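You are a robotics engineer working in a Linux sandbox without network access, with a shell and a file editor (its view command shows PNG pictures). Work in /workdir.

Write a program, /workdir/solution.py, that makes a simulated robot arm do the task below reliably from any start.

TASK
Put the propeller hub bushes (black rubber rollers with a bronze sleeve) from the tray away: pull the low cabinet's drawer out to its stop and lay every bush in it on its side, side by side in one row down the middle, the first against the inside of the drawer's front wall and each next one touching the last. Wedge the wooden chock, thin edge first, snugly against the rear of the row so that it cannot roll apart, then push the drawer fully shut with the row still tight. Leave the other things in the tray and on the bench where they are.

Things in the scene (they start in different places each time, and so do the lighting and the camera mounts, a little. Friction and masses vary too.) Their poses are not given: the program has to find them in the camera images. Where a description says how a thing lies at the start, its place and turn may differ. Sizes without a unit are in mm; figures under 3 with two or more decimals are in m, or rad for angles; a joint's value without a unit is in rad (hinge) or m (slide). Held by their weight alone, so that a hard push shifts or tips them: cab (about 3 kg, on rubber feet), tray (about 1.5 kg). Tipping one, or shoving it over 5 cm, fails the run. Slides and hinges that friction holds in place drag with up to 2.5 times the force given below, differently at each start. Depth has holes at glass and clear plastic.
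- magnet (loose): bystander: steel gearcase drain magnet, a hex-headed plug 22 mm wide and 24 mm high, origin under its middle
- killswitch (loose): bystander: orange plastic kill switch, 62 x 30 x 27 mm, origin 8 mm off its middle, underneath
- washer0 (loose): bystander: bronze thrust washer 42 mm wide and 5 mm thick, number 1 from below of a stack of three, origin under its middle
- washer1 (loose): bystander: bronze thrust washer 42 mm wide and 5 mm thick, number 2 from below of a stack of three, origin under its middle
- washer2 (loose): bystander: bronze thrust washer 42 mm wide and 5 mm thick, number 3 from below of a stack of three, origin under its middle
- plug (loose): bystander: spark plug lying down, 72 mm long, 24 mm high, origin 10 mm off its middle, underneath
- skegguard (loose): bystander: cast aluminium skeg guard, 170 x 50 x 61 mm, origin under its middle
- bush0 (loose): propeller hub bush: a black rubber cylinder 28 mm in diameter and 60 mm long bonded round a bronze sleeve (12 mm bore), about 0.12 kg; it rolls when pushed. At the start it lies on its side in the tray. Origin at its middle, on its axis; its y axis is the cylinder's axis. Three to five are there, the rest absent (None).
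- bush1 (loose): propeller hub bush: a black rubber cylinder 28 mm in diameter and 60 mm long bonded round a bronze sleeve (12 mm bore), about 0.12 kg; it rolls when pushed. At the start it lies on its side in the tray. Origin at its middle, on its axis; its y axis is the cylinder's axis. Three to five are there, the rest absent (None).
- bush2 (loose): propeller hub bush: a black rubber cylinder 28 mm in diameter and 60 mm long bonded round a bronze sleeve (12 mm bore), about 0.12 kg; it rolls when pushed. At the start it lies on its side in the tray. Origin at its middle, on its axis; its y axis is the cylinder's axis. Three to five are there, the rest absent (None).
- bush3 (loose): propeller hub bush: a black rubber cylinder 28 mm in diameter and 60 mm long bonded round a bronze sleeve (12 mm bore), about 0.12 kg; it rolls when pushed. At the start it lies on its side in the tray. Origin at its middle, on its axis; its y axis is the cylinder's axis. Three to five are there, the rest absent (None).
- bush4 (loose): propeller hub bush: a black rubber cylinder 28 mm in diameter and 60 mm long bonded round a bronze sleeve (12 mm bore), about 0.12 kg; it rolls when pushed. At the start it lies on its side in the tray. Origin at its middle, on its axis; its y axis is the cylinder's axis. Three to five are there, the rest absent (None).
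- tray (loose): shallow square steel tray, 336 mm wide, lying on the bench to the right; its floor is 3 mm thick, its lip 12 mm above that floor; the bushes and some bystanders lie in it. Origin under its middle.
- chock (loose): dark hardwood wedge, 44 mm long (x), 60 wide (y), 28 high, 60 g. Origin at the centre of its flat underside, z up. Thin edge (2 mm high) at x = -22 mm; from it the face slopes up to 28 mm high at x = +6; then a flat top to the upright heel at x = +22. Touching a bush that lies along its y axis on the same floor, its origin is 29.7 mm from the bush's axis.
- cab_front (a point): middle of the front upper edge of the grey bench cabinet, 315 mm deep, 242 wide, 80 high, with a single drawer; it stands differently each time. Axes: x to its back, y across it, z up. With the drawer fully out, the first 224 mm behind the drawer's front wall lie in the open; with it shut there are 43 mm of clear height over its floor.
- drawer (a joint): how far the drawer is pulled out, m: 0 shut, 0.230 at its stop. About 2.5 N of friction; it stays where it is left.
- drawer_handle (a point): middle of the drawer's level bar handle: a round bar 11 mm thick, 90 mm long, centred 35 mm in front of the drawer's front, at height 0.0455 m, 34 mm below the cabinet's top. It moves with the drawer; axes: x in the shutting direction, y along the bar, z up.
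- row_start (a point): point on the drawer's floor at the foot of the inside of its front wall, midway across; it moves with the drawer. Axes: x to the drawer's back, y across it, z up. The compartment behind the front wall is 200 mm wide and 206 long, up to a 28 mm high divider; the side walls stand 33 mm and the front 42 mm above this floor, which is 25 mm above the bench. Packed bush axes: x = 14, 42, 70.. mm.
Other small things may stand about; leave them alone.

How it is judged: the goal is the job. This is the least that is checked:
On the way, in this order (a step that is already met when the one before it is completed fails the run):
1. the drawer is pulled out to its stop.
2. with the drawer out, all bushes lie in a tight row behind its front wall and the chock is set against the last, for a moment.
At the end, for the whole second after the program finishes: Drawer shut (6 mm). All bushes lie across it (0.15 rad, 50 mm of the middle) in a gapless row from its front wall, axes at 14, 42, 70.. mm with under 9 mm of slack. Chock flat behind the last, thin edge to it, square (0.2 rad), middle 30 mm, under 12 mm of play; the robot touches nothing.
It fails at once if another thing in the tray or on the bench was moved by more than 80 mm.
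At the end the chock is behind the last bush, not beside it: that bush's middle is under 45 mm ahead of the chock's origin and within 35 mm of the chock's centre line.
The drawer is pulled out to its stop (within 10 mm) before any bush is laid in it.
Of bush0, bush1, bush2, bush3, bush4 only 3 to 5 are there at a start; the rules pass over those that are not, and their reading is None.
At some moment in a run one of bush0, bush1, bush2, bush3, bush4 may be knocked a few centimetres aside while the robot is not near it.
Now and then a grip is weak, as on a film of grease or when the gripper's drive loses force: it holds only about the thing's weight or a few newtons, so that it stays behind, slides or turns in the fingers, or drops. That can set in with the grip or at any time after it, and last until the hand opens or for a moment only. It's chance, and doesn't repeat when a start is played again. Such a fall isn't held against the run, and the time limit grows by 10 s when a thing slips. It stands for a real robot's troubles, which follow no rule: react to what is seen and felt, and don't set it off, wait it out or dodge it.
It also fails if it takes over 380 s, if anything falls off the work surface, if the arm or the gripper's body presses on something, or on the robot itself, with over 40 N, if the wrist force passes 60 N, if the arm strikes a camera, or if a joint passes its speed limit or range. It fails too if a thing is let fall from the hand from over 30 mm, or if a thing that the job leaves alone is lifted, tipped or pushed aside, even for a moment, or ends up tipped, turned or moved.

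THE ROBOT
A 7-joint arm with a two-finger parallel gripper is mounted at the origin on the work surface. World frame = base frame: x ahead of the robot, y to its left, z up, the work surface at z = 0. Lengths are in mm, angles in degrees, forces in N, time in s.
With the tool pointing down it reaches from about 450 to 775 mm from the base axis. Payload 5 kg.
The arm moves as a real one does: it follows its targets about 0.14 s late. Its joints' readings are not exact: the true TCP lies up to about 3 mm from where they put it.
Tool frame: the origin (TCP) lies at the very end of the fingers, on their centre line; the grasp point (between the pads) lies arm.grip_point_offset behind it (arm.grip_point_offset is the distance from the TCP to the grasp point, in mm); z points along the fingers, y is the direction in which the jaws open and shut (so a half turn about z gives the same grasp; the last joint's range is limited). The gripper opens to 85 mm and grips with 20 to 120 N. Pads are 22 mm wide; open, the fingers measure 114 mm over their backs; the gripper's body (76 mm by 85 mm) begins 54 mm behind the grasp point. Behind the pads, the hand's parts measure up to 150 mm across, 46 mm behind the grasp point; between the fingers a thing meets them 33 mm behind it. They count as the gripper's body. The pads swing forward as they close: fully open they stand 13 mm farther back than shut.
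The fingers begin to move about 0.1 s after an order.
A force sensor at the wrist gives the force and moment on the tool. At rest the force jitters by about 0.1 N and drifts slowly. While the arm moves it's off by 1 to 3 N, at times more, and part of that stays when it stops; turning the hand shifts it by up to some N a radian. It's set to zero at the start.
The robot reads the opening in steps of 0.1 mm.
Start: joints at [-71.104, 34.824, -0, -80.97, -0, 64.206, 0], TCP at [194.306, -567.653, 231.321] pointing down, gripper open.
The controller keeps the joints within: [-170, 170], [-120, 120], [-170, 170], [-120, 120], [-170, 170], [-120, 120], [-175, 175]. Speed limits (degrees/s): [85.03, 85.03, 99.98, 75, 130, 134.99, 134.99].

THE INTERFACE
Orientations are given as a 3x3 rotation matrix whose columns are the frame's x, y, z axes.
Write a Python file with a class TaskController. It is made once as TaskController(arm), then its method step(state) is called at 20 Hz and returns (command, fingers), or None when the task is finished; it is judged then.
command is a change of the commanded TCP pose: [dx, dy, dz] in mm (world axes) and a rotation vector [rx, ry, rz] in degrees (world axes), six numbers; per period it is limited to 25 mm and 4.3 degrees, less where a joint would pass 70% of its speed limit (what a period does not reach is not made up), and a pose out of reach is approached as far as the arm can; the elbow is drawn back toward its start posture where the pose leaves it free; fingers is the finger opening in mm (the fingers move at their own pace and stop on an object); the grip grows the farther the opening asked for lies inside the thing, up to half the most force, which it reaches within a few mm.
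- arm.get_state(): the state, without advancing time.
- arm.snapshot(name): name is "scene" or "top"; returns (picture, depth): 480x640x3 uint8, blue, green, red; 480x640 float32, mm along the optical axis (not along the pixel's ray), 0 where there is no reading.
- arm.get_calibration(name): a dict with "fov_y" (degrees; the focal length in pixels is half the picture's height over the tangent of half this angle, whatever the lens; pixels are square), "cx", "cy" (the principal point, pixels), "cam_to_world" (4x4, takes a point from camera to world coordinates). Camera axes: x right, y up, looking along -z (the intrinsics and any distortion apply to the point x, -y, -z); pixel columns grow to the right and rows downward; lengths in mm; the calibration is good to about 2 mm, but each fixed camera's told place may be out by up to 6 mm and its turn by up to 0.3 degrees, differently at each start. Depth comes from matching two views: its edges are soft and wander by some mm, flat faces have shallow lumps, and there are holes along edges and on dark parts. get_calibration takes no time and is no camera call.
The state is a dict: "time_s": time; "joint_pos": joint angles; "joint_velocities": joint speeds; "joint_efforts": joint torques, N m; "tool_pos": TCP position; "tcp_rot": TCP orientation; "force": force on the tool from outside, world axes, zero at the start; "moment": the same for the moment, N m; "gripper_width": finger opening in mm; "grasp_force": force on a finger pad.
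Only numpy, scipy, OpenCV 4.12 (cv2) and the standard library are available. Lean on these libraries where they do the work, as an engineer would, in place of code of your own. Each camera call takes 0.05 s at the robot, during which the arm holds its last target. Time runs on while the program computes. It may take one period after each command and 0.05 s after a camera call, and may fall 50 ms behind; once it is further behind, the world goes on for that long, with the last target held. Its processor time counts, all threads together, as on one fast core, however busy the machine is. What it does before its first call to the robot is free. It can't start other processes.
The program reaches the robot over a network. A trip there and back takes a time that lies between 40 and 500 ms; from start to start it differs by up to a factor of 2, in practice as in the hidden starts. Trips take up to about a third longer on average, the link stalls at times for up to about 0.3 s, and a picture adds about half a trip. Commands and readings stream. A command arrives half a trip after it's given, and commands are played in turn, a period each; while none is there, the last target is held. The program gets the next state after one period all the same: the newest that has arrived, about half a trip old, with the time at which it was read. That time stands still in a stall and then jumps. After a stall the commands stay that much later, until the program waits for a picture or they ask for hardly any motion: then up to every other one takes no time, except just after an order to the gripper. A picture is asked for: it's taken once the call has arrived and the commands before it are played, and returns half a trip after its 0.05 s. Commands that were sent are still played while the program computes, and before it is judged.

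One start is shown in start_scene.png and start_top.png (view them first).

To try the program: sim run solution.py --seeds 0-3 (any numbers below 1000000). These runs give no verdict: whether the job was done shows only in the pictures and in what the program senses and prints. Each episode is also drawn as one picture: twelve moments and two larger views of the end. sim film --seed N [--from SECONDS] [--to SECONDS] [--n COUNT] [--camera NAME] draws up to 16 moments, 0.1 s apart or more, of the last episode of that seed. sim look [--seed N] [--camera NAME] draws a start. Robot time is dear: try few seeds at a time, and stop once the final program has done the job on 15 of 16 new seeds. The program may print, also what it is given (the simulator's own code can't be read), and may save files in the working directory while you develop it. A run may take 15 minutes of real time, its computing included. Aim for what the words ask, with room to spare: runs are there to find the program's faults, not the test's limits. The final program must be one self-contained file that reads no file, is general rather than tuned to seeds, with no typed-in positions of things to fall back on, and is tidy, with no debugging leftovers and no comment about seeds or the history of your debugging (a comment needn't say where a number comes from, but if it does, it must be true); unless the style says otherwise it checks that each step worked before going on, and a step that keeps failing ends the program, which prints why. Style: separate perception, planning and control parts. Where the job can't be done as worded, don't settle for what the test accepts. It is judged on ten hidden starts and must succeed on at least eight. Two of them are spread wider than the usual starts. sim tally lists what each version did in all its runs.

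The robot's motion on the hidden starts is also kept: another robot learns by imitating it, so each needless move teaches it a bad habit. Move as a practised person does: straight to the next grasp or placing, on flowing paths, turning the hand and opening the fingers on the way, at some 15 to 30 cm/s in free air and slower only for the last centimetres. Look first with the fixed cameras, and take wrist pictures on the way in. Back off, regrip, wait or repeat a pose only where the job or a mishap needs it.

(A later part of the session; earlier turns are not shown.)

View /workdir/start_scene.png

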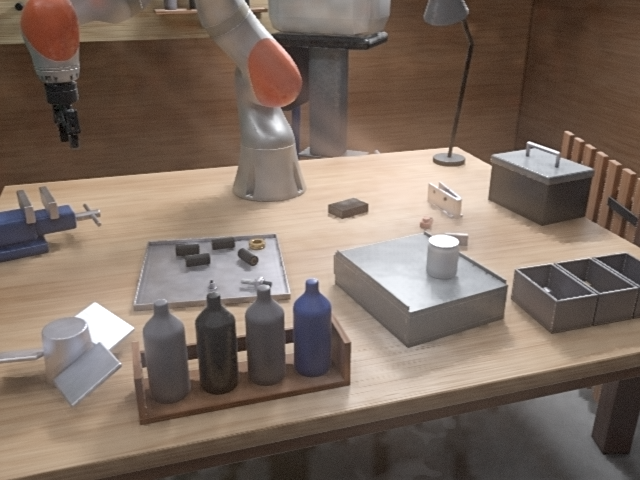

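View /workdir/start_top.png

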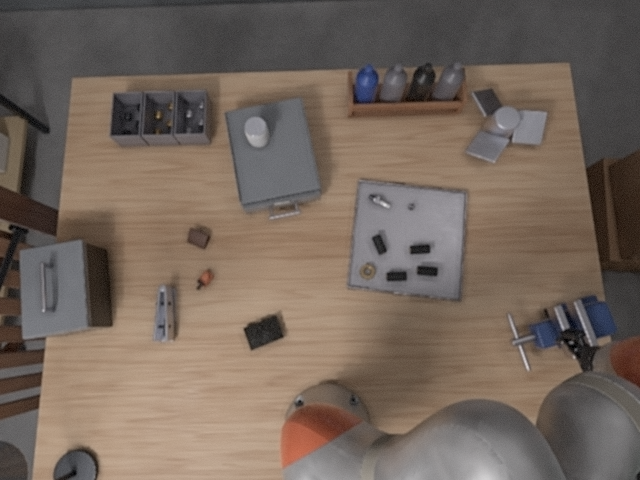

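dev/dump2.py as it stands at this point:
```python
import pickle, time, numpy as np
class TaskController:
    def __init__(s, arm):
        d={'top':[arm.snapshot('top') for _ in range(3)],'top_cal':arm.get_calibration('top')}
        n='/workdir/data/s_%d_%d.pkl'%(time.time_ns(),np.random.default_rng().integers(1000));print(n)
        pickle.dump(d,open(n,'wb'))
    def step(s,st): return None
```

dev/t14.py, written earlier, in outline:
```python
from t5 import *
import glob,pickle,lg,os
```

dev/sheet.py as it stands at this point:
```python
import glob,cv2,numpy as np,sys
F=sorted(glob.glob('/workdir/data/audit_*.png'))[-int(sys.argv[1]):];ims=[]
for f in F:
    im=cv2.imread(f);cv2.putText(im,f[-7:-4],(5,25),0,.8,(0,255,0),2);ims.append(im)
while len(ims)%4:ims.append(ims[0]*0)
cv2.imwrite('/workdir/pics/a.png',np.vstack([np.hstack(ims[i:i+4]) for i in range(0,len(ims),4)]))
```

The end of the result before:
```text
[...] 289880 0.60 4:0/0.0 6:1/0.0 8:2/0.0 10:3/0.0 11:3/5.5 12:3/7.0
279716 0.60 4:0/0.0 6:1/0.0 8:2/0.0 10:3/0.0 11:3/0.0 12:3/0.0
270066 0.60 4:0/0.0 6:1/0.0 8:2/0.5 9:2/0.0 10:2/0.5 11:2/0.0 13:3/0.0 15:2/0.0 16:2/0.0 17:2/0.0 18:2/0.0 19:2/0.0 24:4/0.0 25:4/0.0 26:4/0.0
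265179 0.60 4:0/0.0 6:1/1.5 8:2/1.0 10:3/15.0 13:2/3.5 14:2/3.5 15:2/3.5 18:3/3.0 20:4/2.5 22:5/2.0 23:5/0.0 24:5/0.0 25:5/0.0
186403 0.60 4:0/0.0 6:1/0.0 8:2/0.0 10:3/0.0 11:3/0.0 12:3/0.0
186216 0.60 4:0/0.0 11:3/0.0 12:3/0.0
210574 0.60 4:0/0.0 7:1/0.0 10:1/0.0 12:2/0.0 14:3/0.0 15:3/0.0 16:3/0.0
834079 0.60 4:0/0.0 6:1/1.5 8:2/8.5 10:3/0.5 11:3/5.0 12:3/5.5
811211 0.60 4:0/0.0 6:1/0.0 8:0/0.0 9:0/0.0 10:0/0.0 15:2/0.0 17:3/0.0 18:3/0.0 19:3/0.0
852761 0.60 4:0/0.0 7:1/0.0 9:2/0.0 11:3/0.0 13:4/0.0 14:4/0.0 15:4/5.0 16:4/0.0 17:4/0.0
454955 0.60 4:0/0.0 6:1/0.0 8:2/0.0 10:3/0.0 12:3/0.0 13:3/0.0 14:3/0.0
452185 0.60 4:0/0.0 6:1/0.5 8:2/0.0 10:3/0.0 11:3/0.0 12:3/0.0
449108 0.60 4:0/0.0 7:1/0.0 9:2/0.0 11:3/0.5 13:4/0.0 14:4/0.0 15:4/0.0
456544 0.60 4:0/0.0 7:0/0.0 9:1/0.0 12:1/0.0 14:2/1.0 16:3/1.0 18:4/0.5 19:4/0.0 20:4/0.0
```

```bash
cd /workdir; cat > dev/final.py <<'EOF'
import subprocess,sys,re,cv2,numpy as np
out=subprocess.run(['sim','run','solution.py','--seeds',sys.argv[1]],capture_output=True,text=True,cwd='/workdir').stdout;print(out)
open('/workdir/dev/final.out','a').write(out)
rows=[]
for seed,T in re.findall(r'seed (\d+): .*?\(([\d.]+) s',out):
    T=float(T);row=[]
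    for t in (T-9,T-5.3,T):
        t='%.1f'%max(t,0)
        o=subprocess.run(['sim','film','--seed',seed,'--from',t,'--to',t,'--n','1','--camera','scene'],capture_output=True,text=True,cwd='/workdir').stdout
        im=cv2.imread(o.split()[-1]);h,w=im.shape[:2]
        im=cv2.resize(im,(640,480)) if abs(w/h-4/3)<.05 else im
        row.append(cv2.resize(im[170:370,100:520],None,fx=2,fy=2,interpolation=cv2.INTER_CUBIC))
    row=np.hstack(row[1:]);cv2.putText(row,seed,(5,25),0,.8,(0,255,0),2);rows.append(row)
cv2.imwrite('/workdir/pics/a.png',np.vstack(rows))
EOF
sed -i 's/(T-9,T-5.3,T)/(T-5.8,T)/; s/row\[1:\]/row/' dev/final.py; md5sum solution.py; python3 dev/final.py 400-403
```

View /workdir/pics/a.png

```text
cc4c402ea7cbf17b4163ad19c879ce48  solution.py
seed 400: ran (49.84 s, 0.22 s of it while the program computed)
  peaks (forces smoothed over 0.04 s; joint_speed as a share of its limit): {'wrist_N': 18.33, 'joint_speed': 0.53}
  printed:
    Done: 3 bushes laid and chocked, drawer shut.
seed 401: ran (48.47 s, 0.2 s of it while the program computed)
  peaks (forces smoothed over 0.04 s; joint_speed as a share of its limit): {'wrist_N': 20.77, 'joint_speed': 0.53}
  printed:
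    Done: 3 bushes laid and chocked, drawer shut.
seed 402: ran (63.98 s, 0.33 s of it while the program computed)
  peaks (forces smoothed over 0.04 s; joint_speed as a share of its limit): {'wrist_N': 20.87, 'joint_speed': 0.57}
  printed:
    50.9 s: the chock has shifted in the fingers
    Done: 4 bushes laid and chocked, drawer shut.
seed 403: ran (65.05 s, 0.38 s of it while the program computed)
  peaks (forces smoothed over 0.04 s; joint_speed as a share of its limit): {'wrist_N': 19.21, 'joint_speed': 0.57}
  printed:
    27.7 s: a bush slipped from the fingers
    Done: 4 bushes laid and chocked, drawer shut.
seed 400 drawn, picture: /workdir/pics/film_103_400.png
seed 401 drawn, picture: /workdir/pics/film_103_401.png
seed 402 drawn, picture: /workdir/pics/film_103_402.png
seed 403 drawn, picture: /workdir/pics/film_103_403.png
4 run
```

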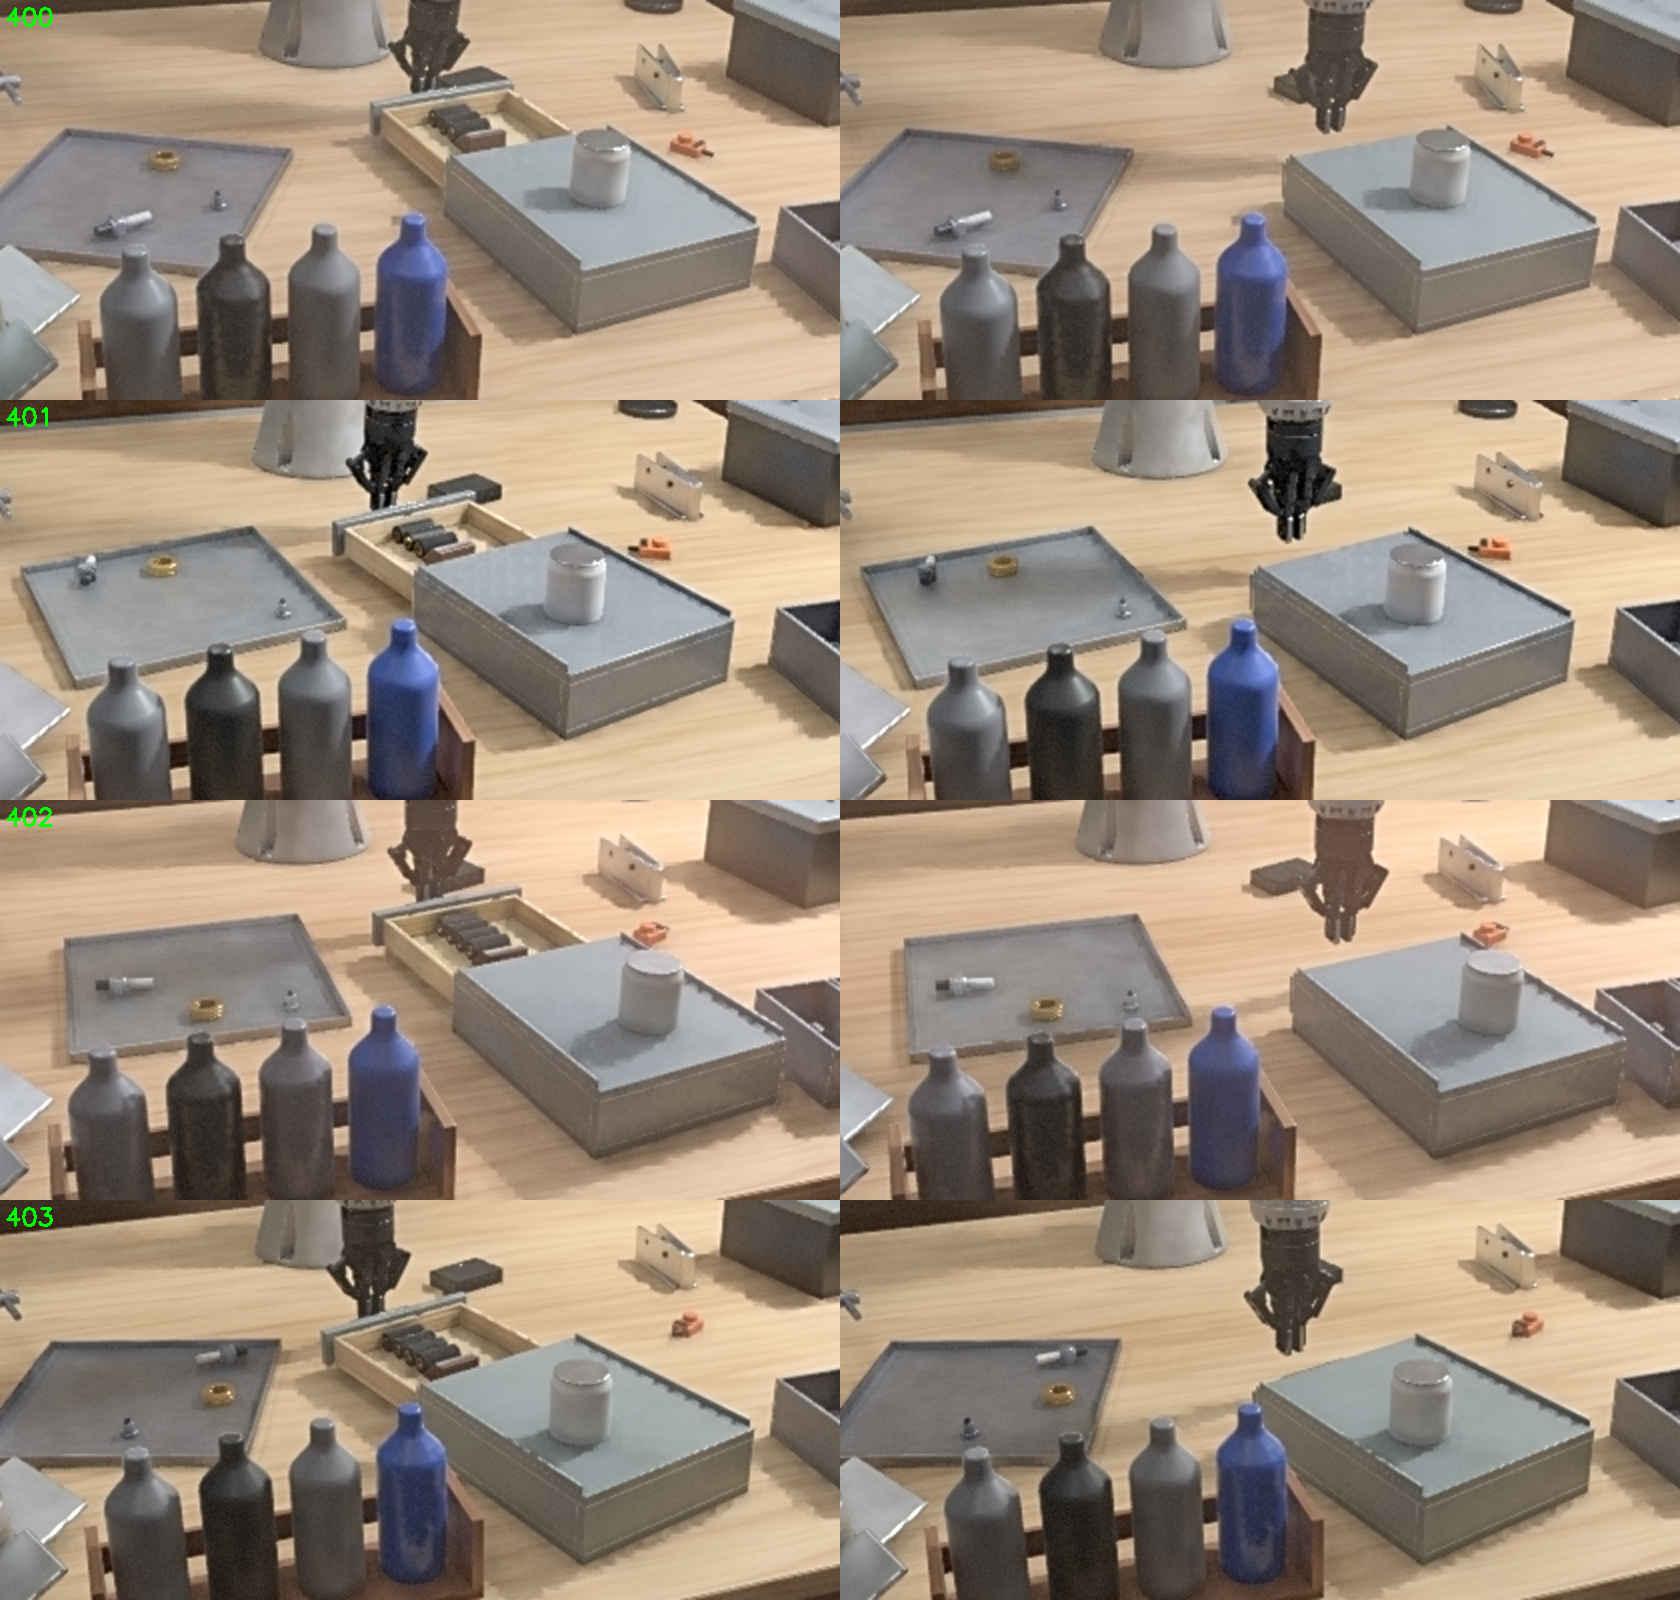

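```bash
cd /workdir; python3 dev/final.py 404-407
```

View /workdir/pics/a.png

```text
seed 404: ran (52.8 s, 0.73 s of it while the program computed)
  peaks (forces smoothed over 0.04 s; joint_speed as a share of its limit): {'wrist_N': 19.41, 'joint_speed': 0.57}
  printed:
    Done: 4 bushes laid and chocked, drawer shut.
seed 405: ran (58.11 s, 0.74 s of it while the program computed)
  peaks (forces smoothed over 0.04 s; joint_speed as a share of its limit): {'wrist_N': 20.25, 'joint_speed': 0.56}
  printed:
    45.0 s: the chock has shifted in the fingers
    Done: 3 bushes laid and chocked, drawer shut.
seed 406: ran (74.2 s, 0.48 s of it while the program computed)
  peaks (forces smoothed over 0.04 s; joint_speed as a share of its limit): {'wrist_N': 22.25, 'joint_speed': 0.58}
  printed:
    27.9 s: the row has been disturbed
    31.3 s: a bush has to be set aside first
    Done: 4 bushes laid and chocked, drawer shut.
seed 407: ran (57.92 s, 1.15 s of it while the program computed)
  peaks (forces smoothed over 0.04 s; joint_speed as a share of its limit): {'wrist_N': 20.24, 'joint_speed': 0.58}
  printed:
    Done: 4 bushes laid and chocked, drawer shut.
seed 404 drawn, picture: /workdir/pics/film_107_404.png
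seed 405 drawn, picture: /workdir/pics/film_107_405.png
seed 406 drawn, picture: /workdir/pics/film_107_406.png
seed 407 drawn, picture: /workdir/pics/film_107_407.png
4 run
```

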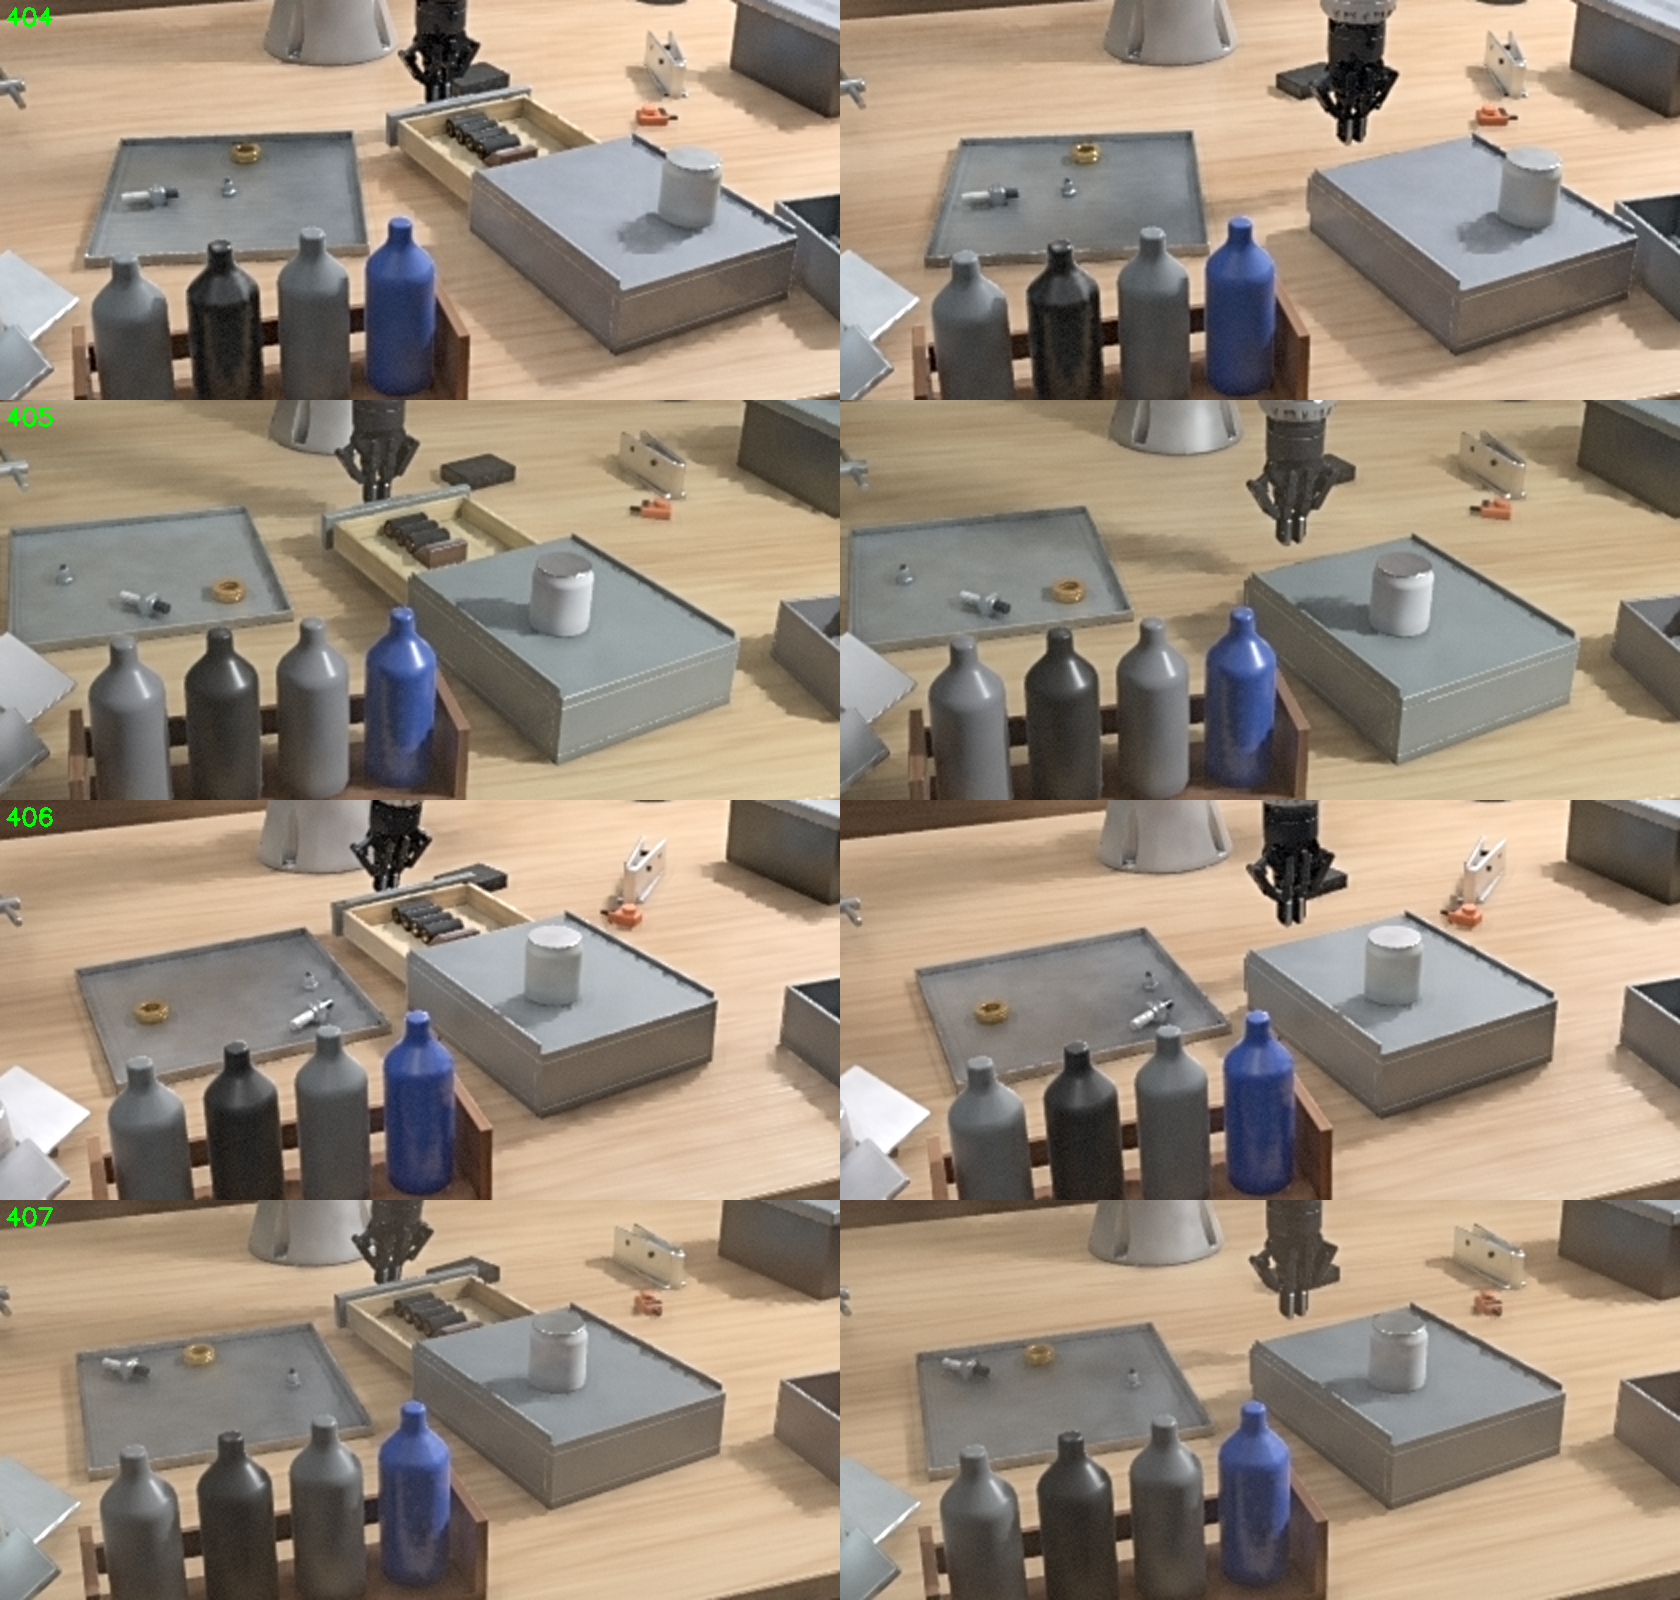

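```bash
cd /workdir; python3 dev/final.py 408-411
```

View /workdir/pics/a.png

```text
seed 408: ran (76.13 s, 0.64 s of it while the program computed)
  peaks (forces smoothed over 0.04 s; joint_speed as a share of its limit): {'wrist_N': 27.04, 'joint_speed': 0.54}
  printed:
    Done: 5 bushes laid and chocked, drawer shut.
seed 409: ran (52.24 s, 0.78 s of it while the program computed)
  peaks (forces smoothed over 0.04 s; joint_speed as a share of its limit): {'wrist_N': 21.22, 'joint_speed': 0.54}
  printed:
    Done: 3 bushes laid and chocked, drawer shut.
seed 410: ran (67.95 s, 0.71 s of it while the program computed)
  peaks (forces smoothed over 0.04 s; joint_speed as a share of its limit): {'wrist_N': 17.37, 'joint_speed': 0.58}
  printed:
    Done: 5 bushes laid and chocked, drawer shut.
seed 411: ran (59.01 s, 0.73 s of it while the program computed)
  peaks (forces smoothed over 0.04 s; joint_speed as a share of its limit): {'wrist_N': 19.29, 'joint_speed': 0.58}
  printed:
    Done: 4 bushes laid and chocked, drawer shut.
seed 408 drawn, picture: /workdir/pics/film_111_408.png
seed 409 drawn, picture: /workdir/pics/film_111_409.png
seed 410 drawn, picture: /workdir/pics/film_111_410.png
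seed 411 drawn, picture: /workdir/pics/film_111_411.png
4 run
```

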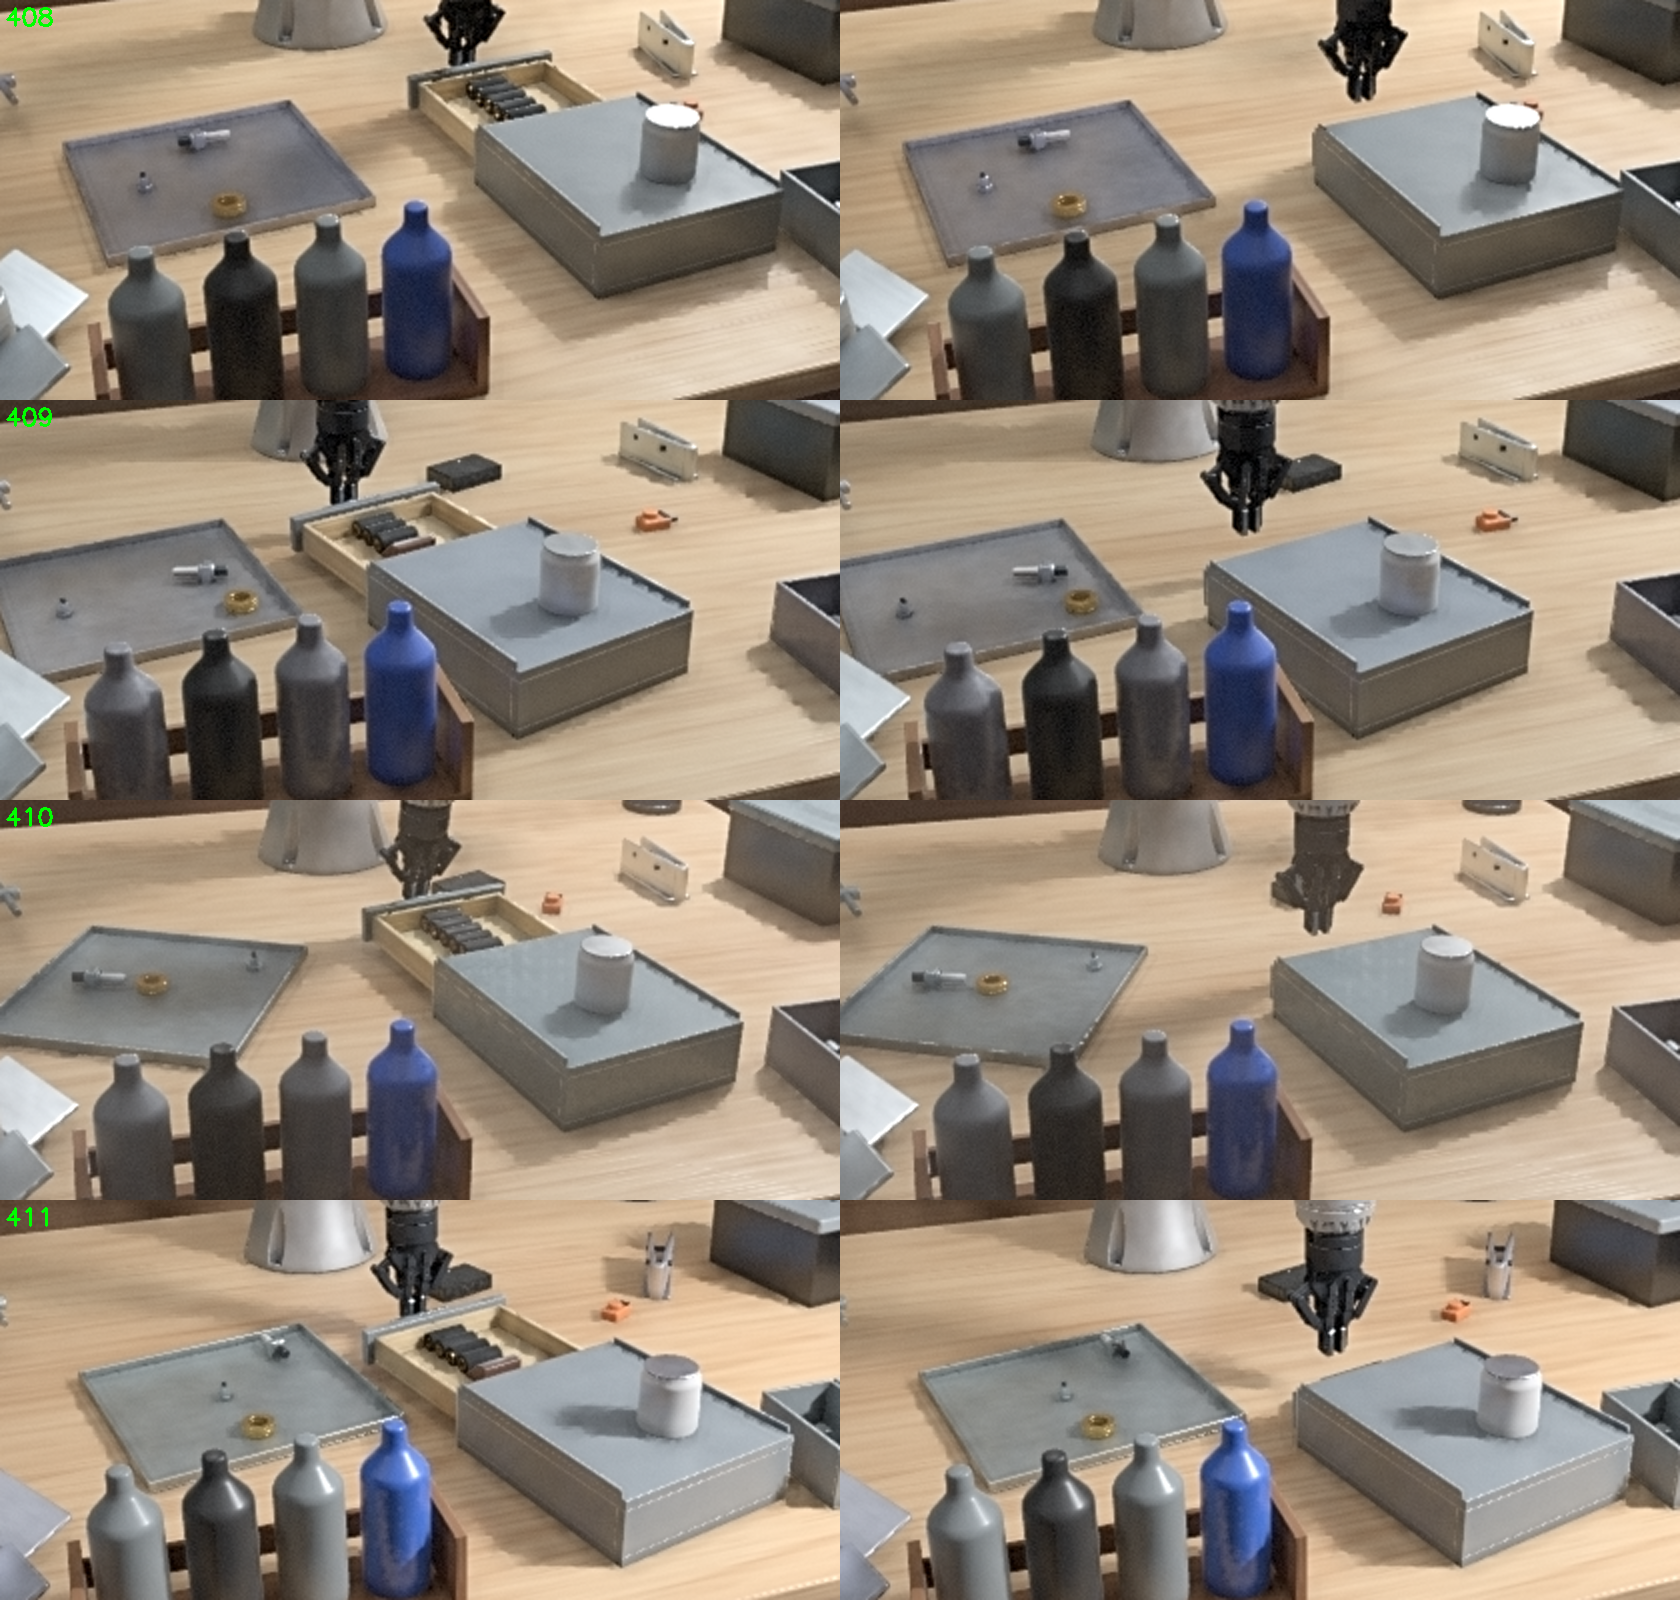

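```bash
cd /workdir; python3 dev/final.py 412-415
```

View /workdir/pics/a.png

```text
seed 412: ran (71.23 s, 0.36 s of it while the program computed)
  peaks (forces smoothed over 0.04 s; joint_speed as a share of its limit): {'wrist_N': 22.37, 'joint_speed': 0.58}
  printed:
    Done: 5 bushes laid and chocked, drawer shut.
seed 413: ran (73.18 s, 0.29 s of it while the program computed)
  peaks (forces smoothed over 0.04 s; joint_speed as a share of its limit): {'wrist_N': 20.03, 'joint_speed': 0.57}
  printed:
    12.6 s: a bush slipped from the fingers
    65.0 s: the drawer was not felt to shut
    Done: 3 bushes laid and chocked, drawer shut.
seed 414: ran (90.96 s, 0.38 s of it while the program computed)
  peaks (forces smoothed over 0.04 s; joint_speed as a share of its limit): {'wrist_N': 16.76, 'joint_speed': 0.54}
  printed:
    44.4 s: the row has been disturbed
    52.5 s: a bush has to be set aside first
    Stopped: there is no room for the fingers round the chock.
seed 415: ran (49.77 s, 0.33 s of it while the program computed)
  peaks (forces smoothed over 0.04 s; joint_speed as a share of its limit): {'wrist_N': 20.04, 'joint_speed': 0.52}
  printed:
    Done: 3 bushes laid and chocked, drawer shut.
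seed 412 drawn, picture: /workdir/pics/film_115_412.png
seed 413 drawn, picture: /workdir/pics/film_115_413.png
seed 414 drawn, picture: /workdir/pics/film_115_414.png
seed 415 drawn, picture: /workdir/pics/film_115_415.png
4 run
```

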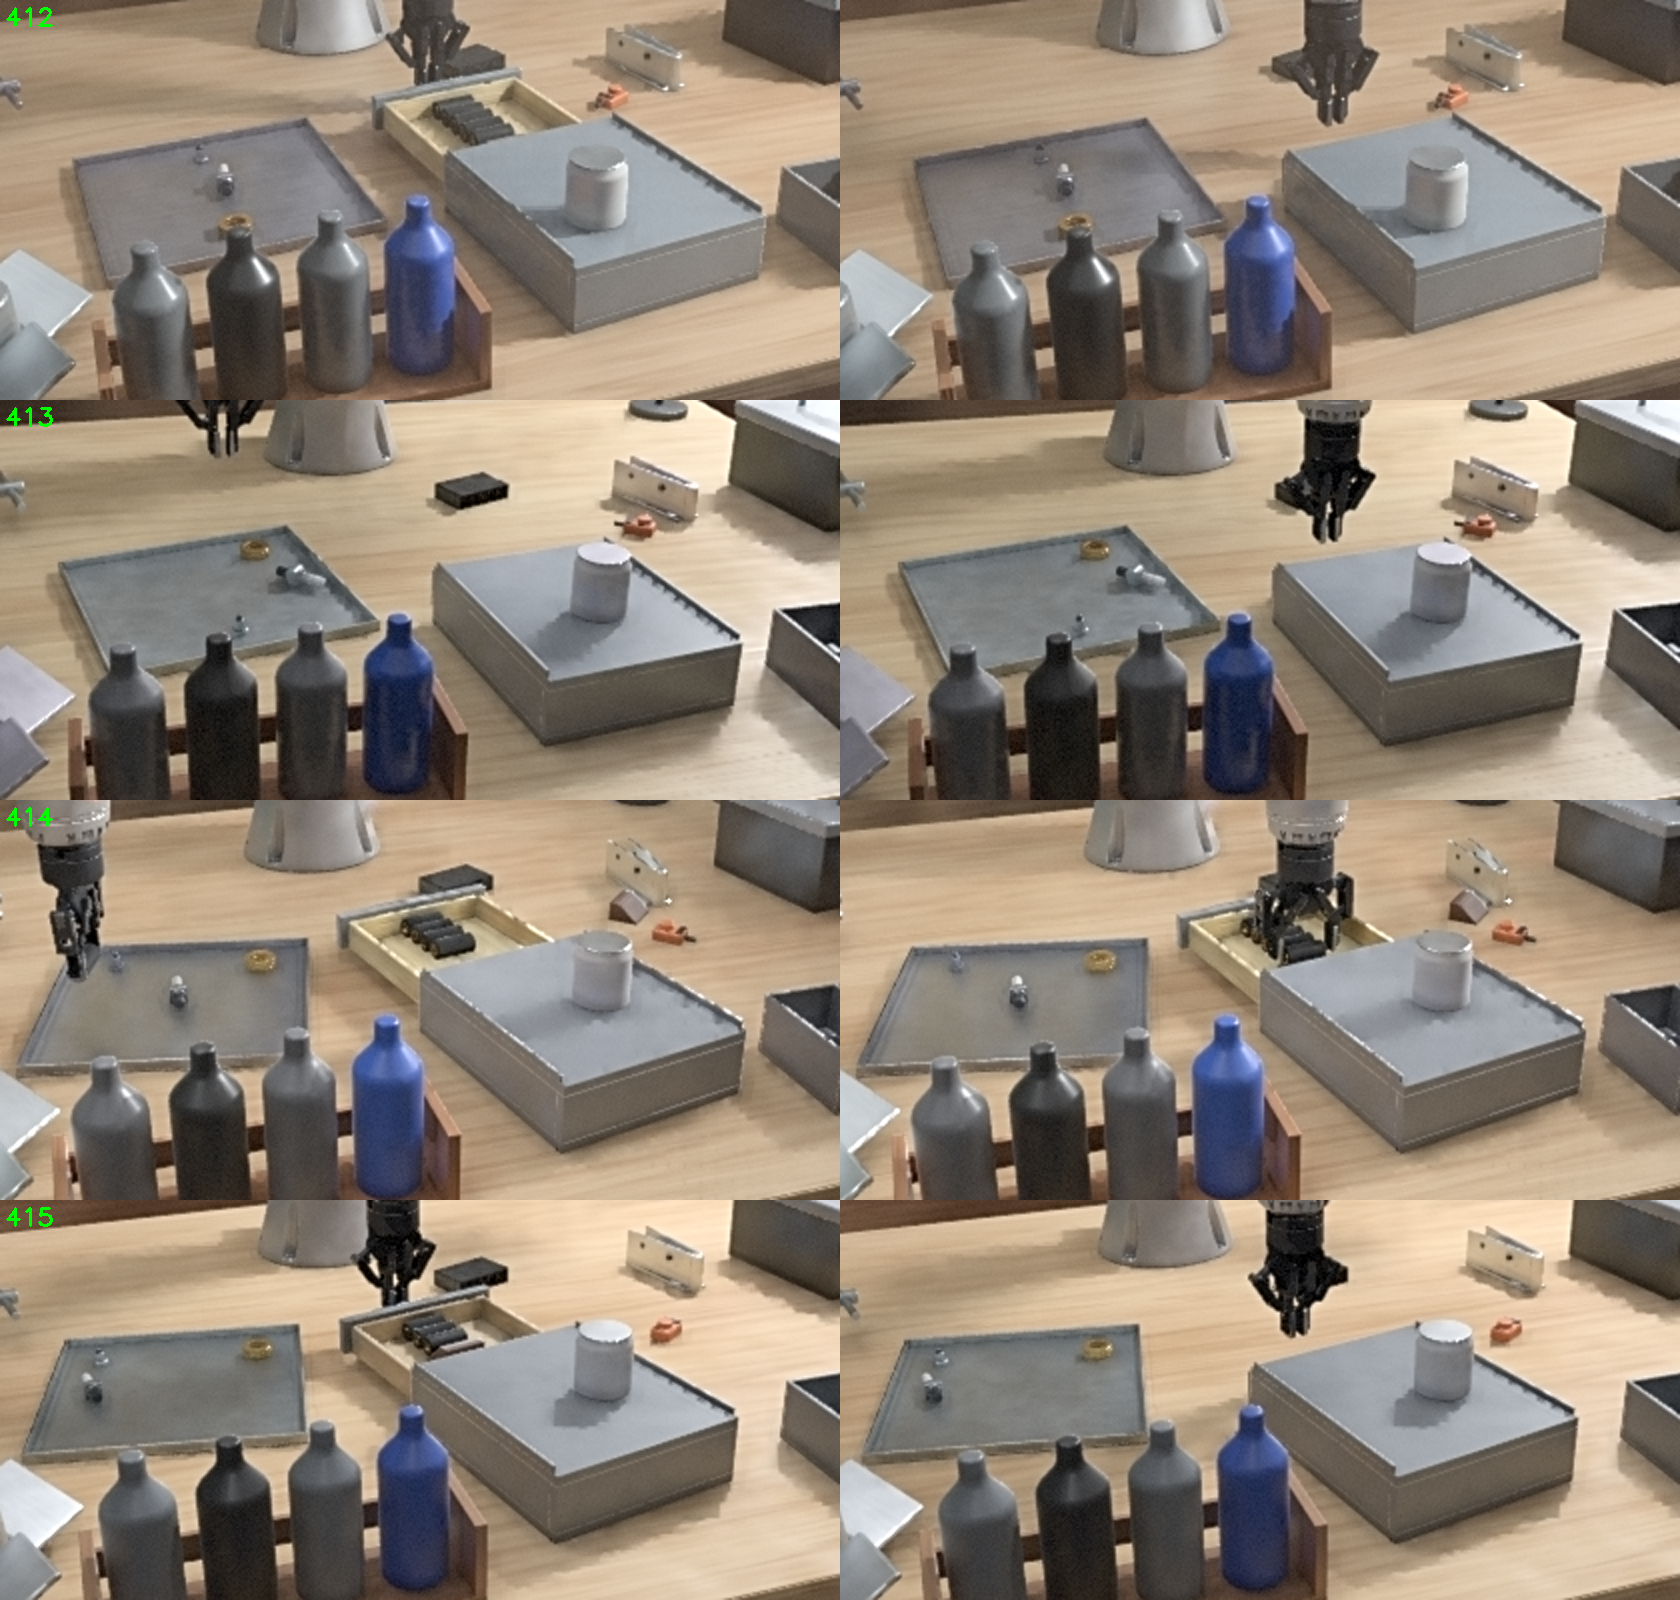

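```bash
cd /workdir; sim tally | tail -2; sim film --seed 413 --from 54 --to 66 --n 16 --camera scene; sim run dev/dump2.py --seeds 414 | grep pkl; cd dev; cat > t20.py <<'EOF'
from t14 import *
d=pickle.load(open(sorted(glob.glob('/workdir/data/s_*.pkl'))[-1],'rb'))
sc=Scene(A(d));v=sc.view;sc.row=sc.cabinet.moved(-47-230+53,dz=25);g=plan_chock_grasp(sc);c=sc.chock
print(c,g.room,g.opening,g.offset,c.to_local(g.pose[:3]))
xs=np.arange(-120,120,.33);P=c.to_world(grid(xs,xs,20));px=lambda p:(int((p[1]+120)/.33),int((p[0]+120)/.33))
im=v.sample(np.uint8(np.mean([x[0] for x in d['top']],0)),P);h=cv2.applyColorMap(np.uint8(v.sample(v.points[...,2].copy(),P).clip(0,64)*3.9),cv2.COLORMAP_JET)
o=c.to_local(g.pose[:3])
for I in im,h:
    for p in c.to_local(sc.scenery_tops[sc.scenery]):
        if abs(p[:2]).max()<120: cv2.circle(I,px(p),2,(255,255,255) if p[2]<45 else (0,0,0),-1)
    for s in(1,-1): cv2.rectangle(I,px((o[0]-11,o[1]+s*g.opening/2)),px((o[0]+11,o[1]+s*(g.opening/2+11))),(0,255,0))
    cv2.rectangle(I,px((-22,-30)),px((22,30)),(255,255,0))
cv2.imwrite('../pics/a.png',np.hstack([im,h]))
EOF
python3 t20.py; ls -t ../pics/part*413* | head -1
```

View /workdir/pics/a.png

```text
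version 17, dev/run.py: 4 runs, on seeds 206,317,326-327; peak wrist force 22 N, highest fall 0 mm, largest shift of a thing to be left alone 0 mm
version 18, solution.py as it stands: 16 runs, on seeds 400-415; peak wrist force 27 N, highest fall 0 mm, largest shift of a thing to be left alone 1 mm
picture: /workdir/pics/part_40_413.png
    /workdir/data/s_1799229849330369179_459.pkl
Frame(x=np.float64(444.39184913356), y=np.float64(393.59645741972474), z=np.float64(0.0), yaw=np.float64(-2.364806516457966)) -2.9819074816111453 76.0 [-6.          0.         -2.18704576] [ 3.02992475  2.07390462 11.81295424]
../pics/part_40_413.png
```

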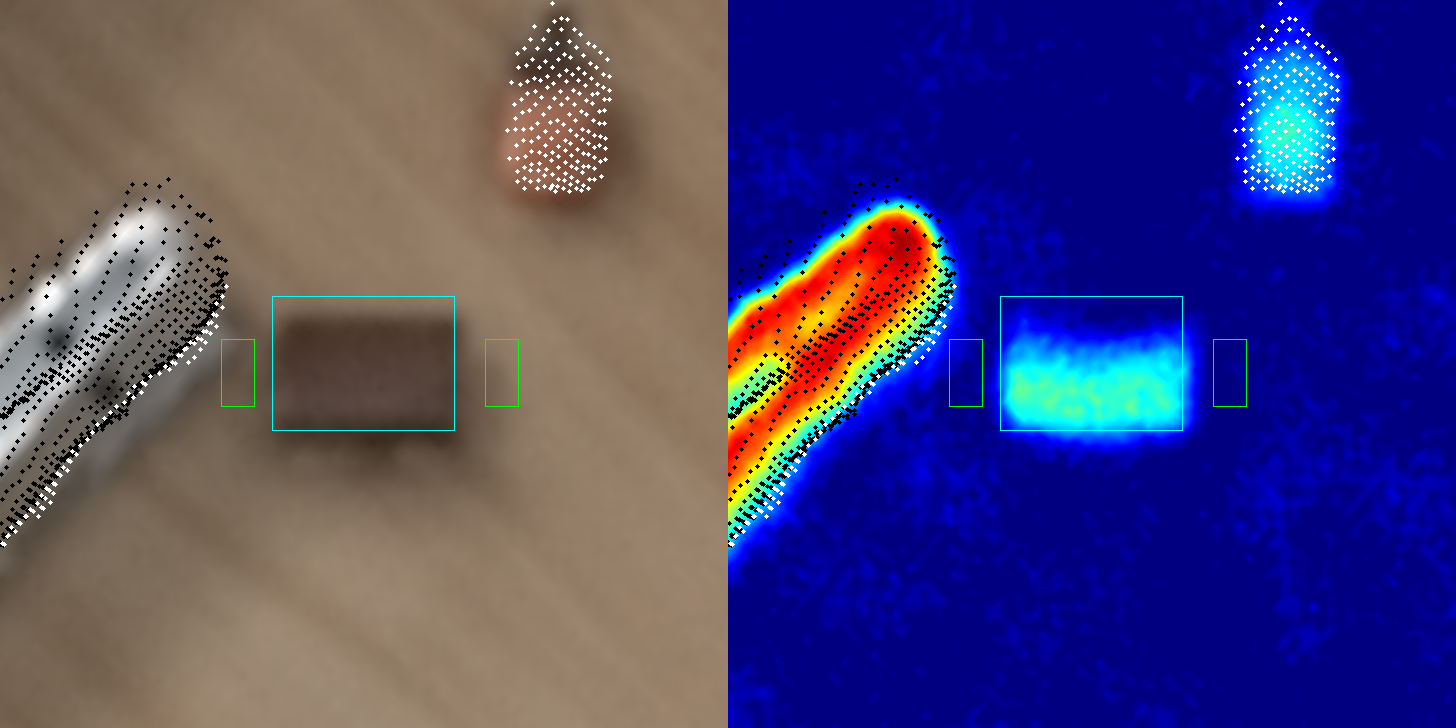

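View /workdir/pics/part_40_413.png

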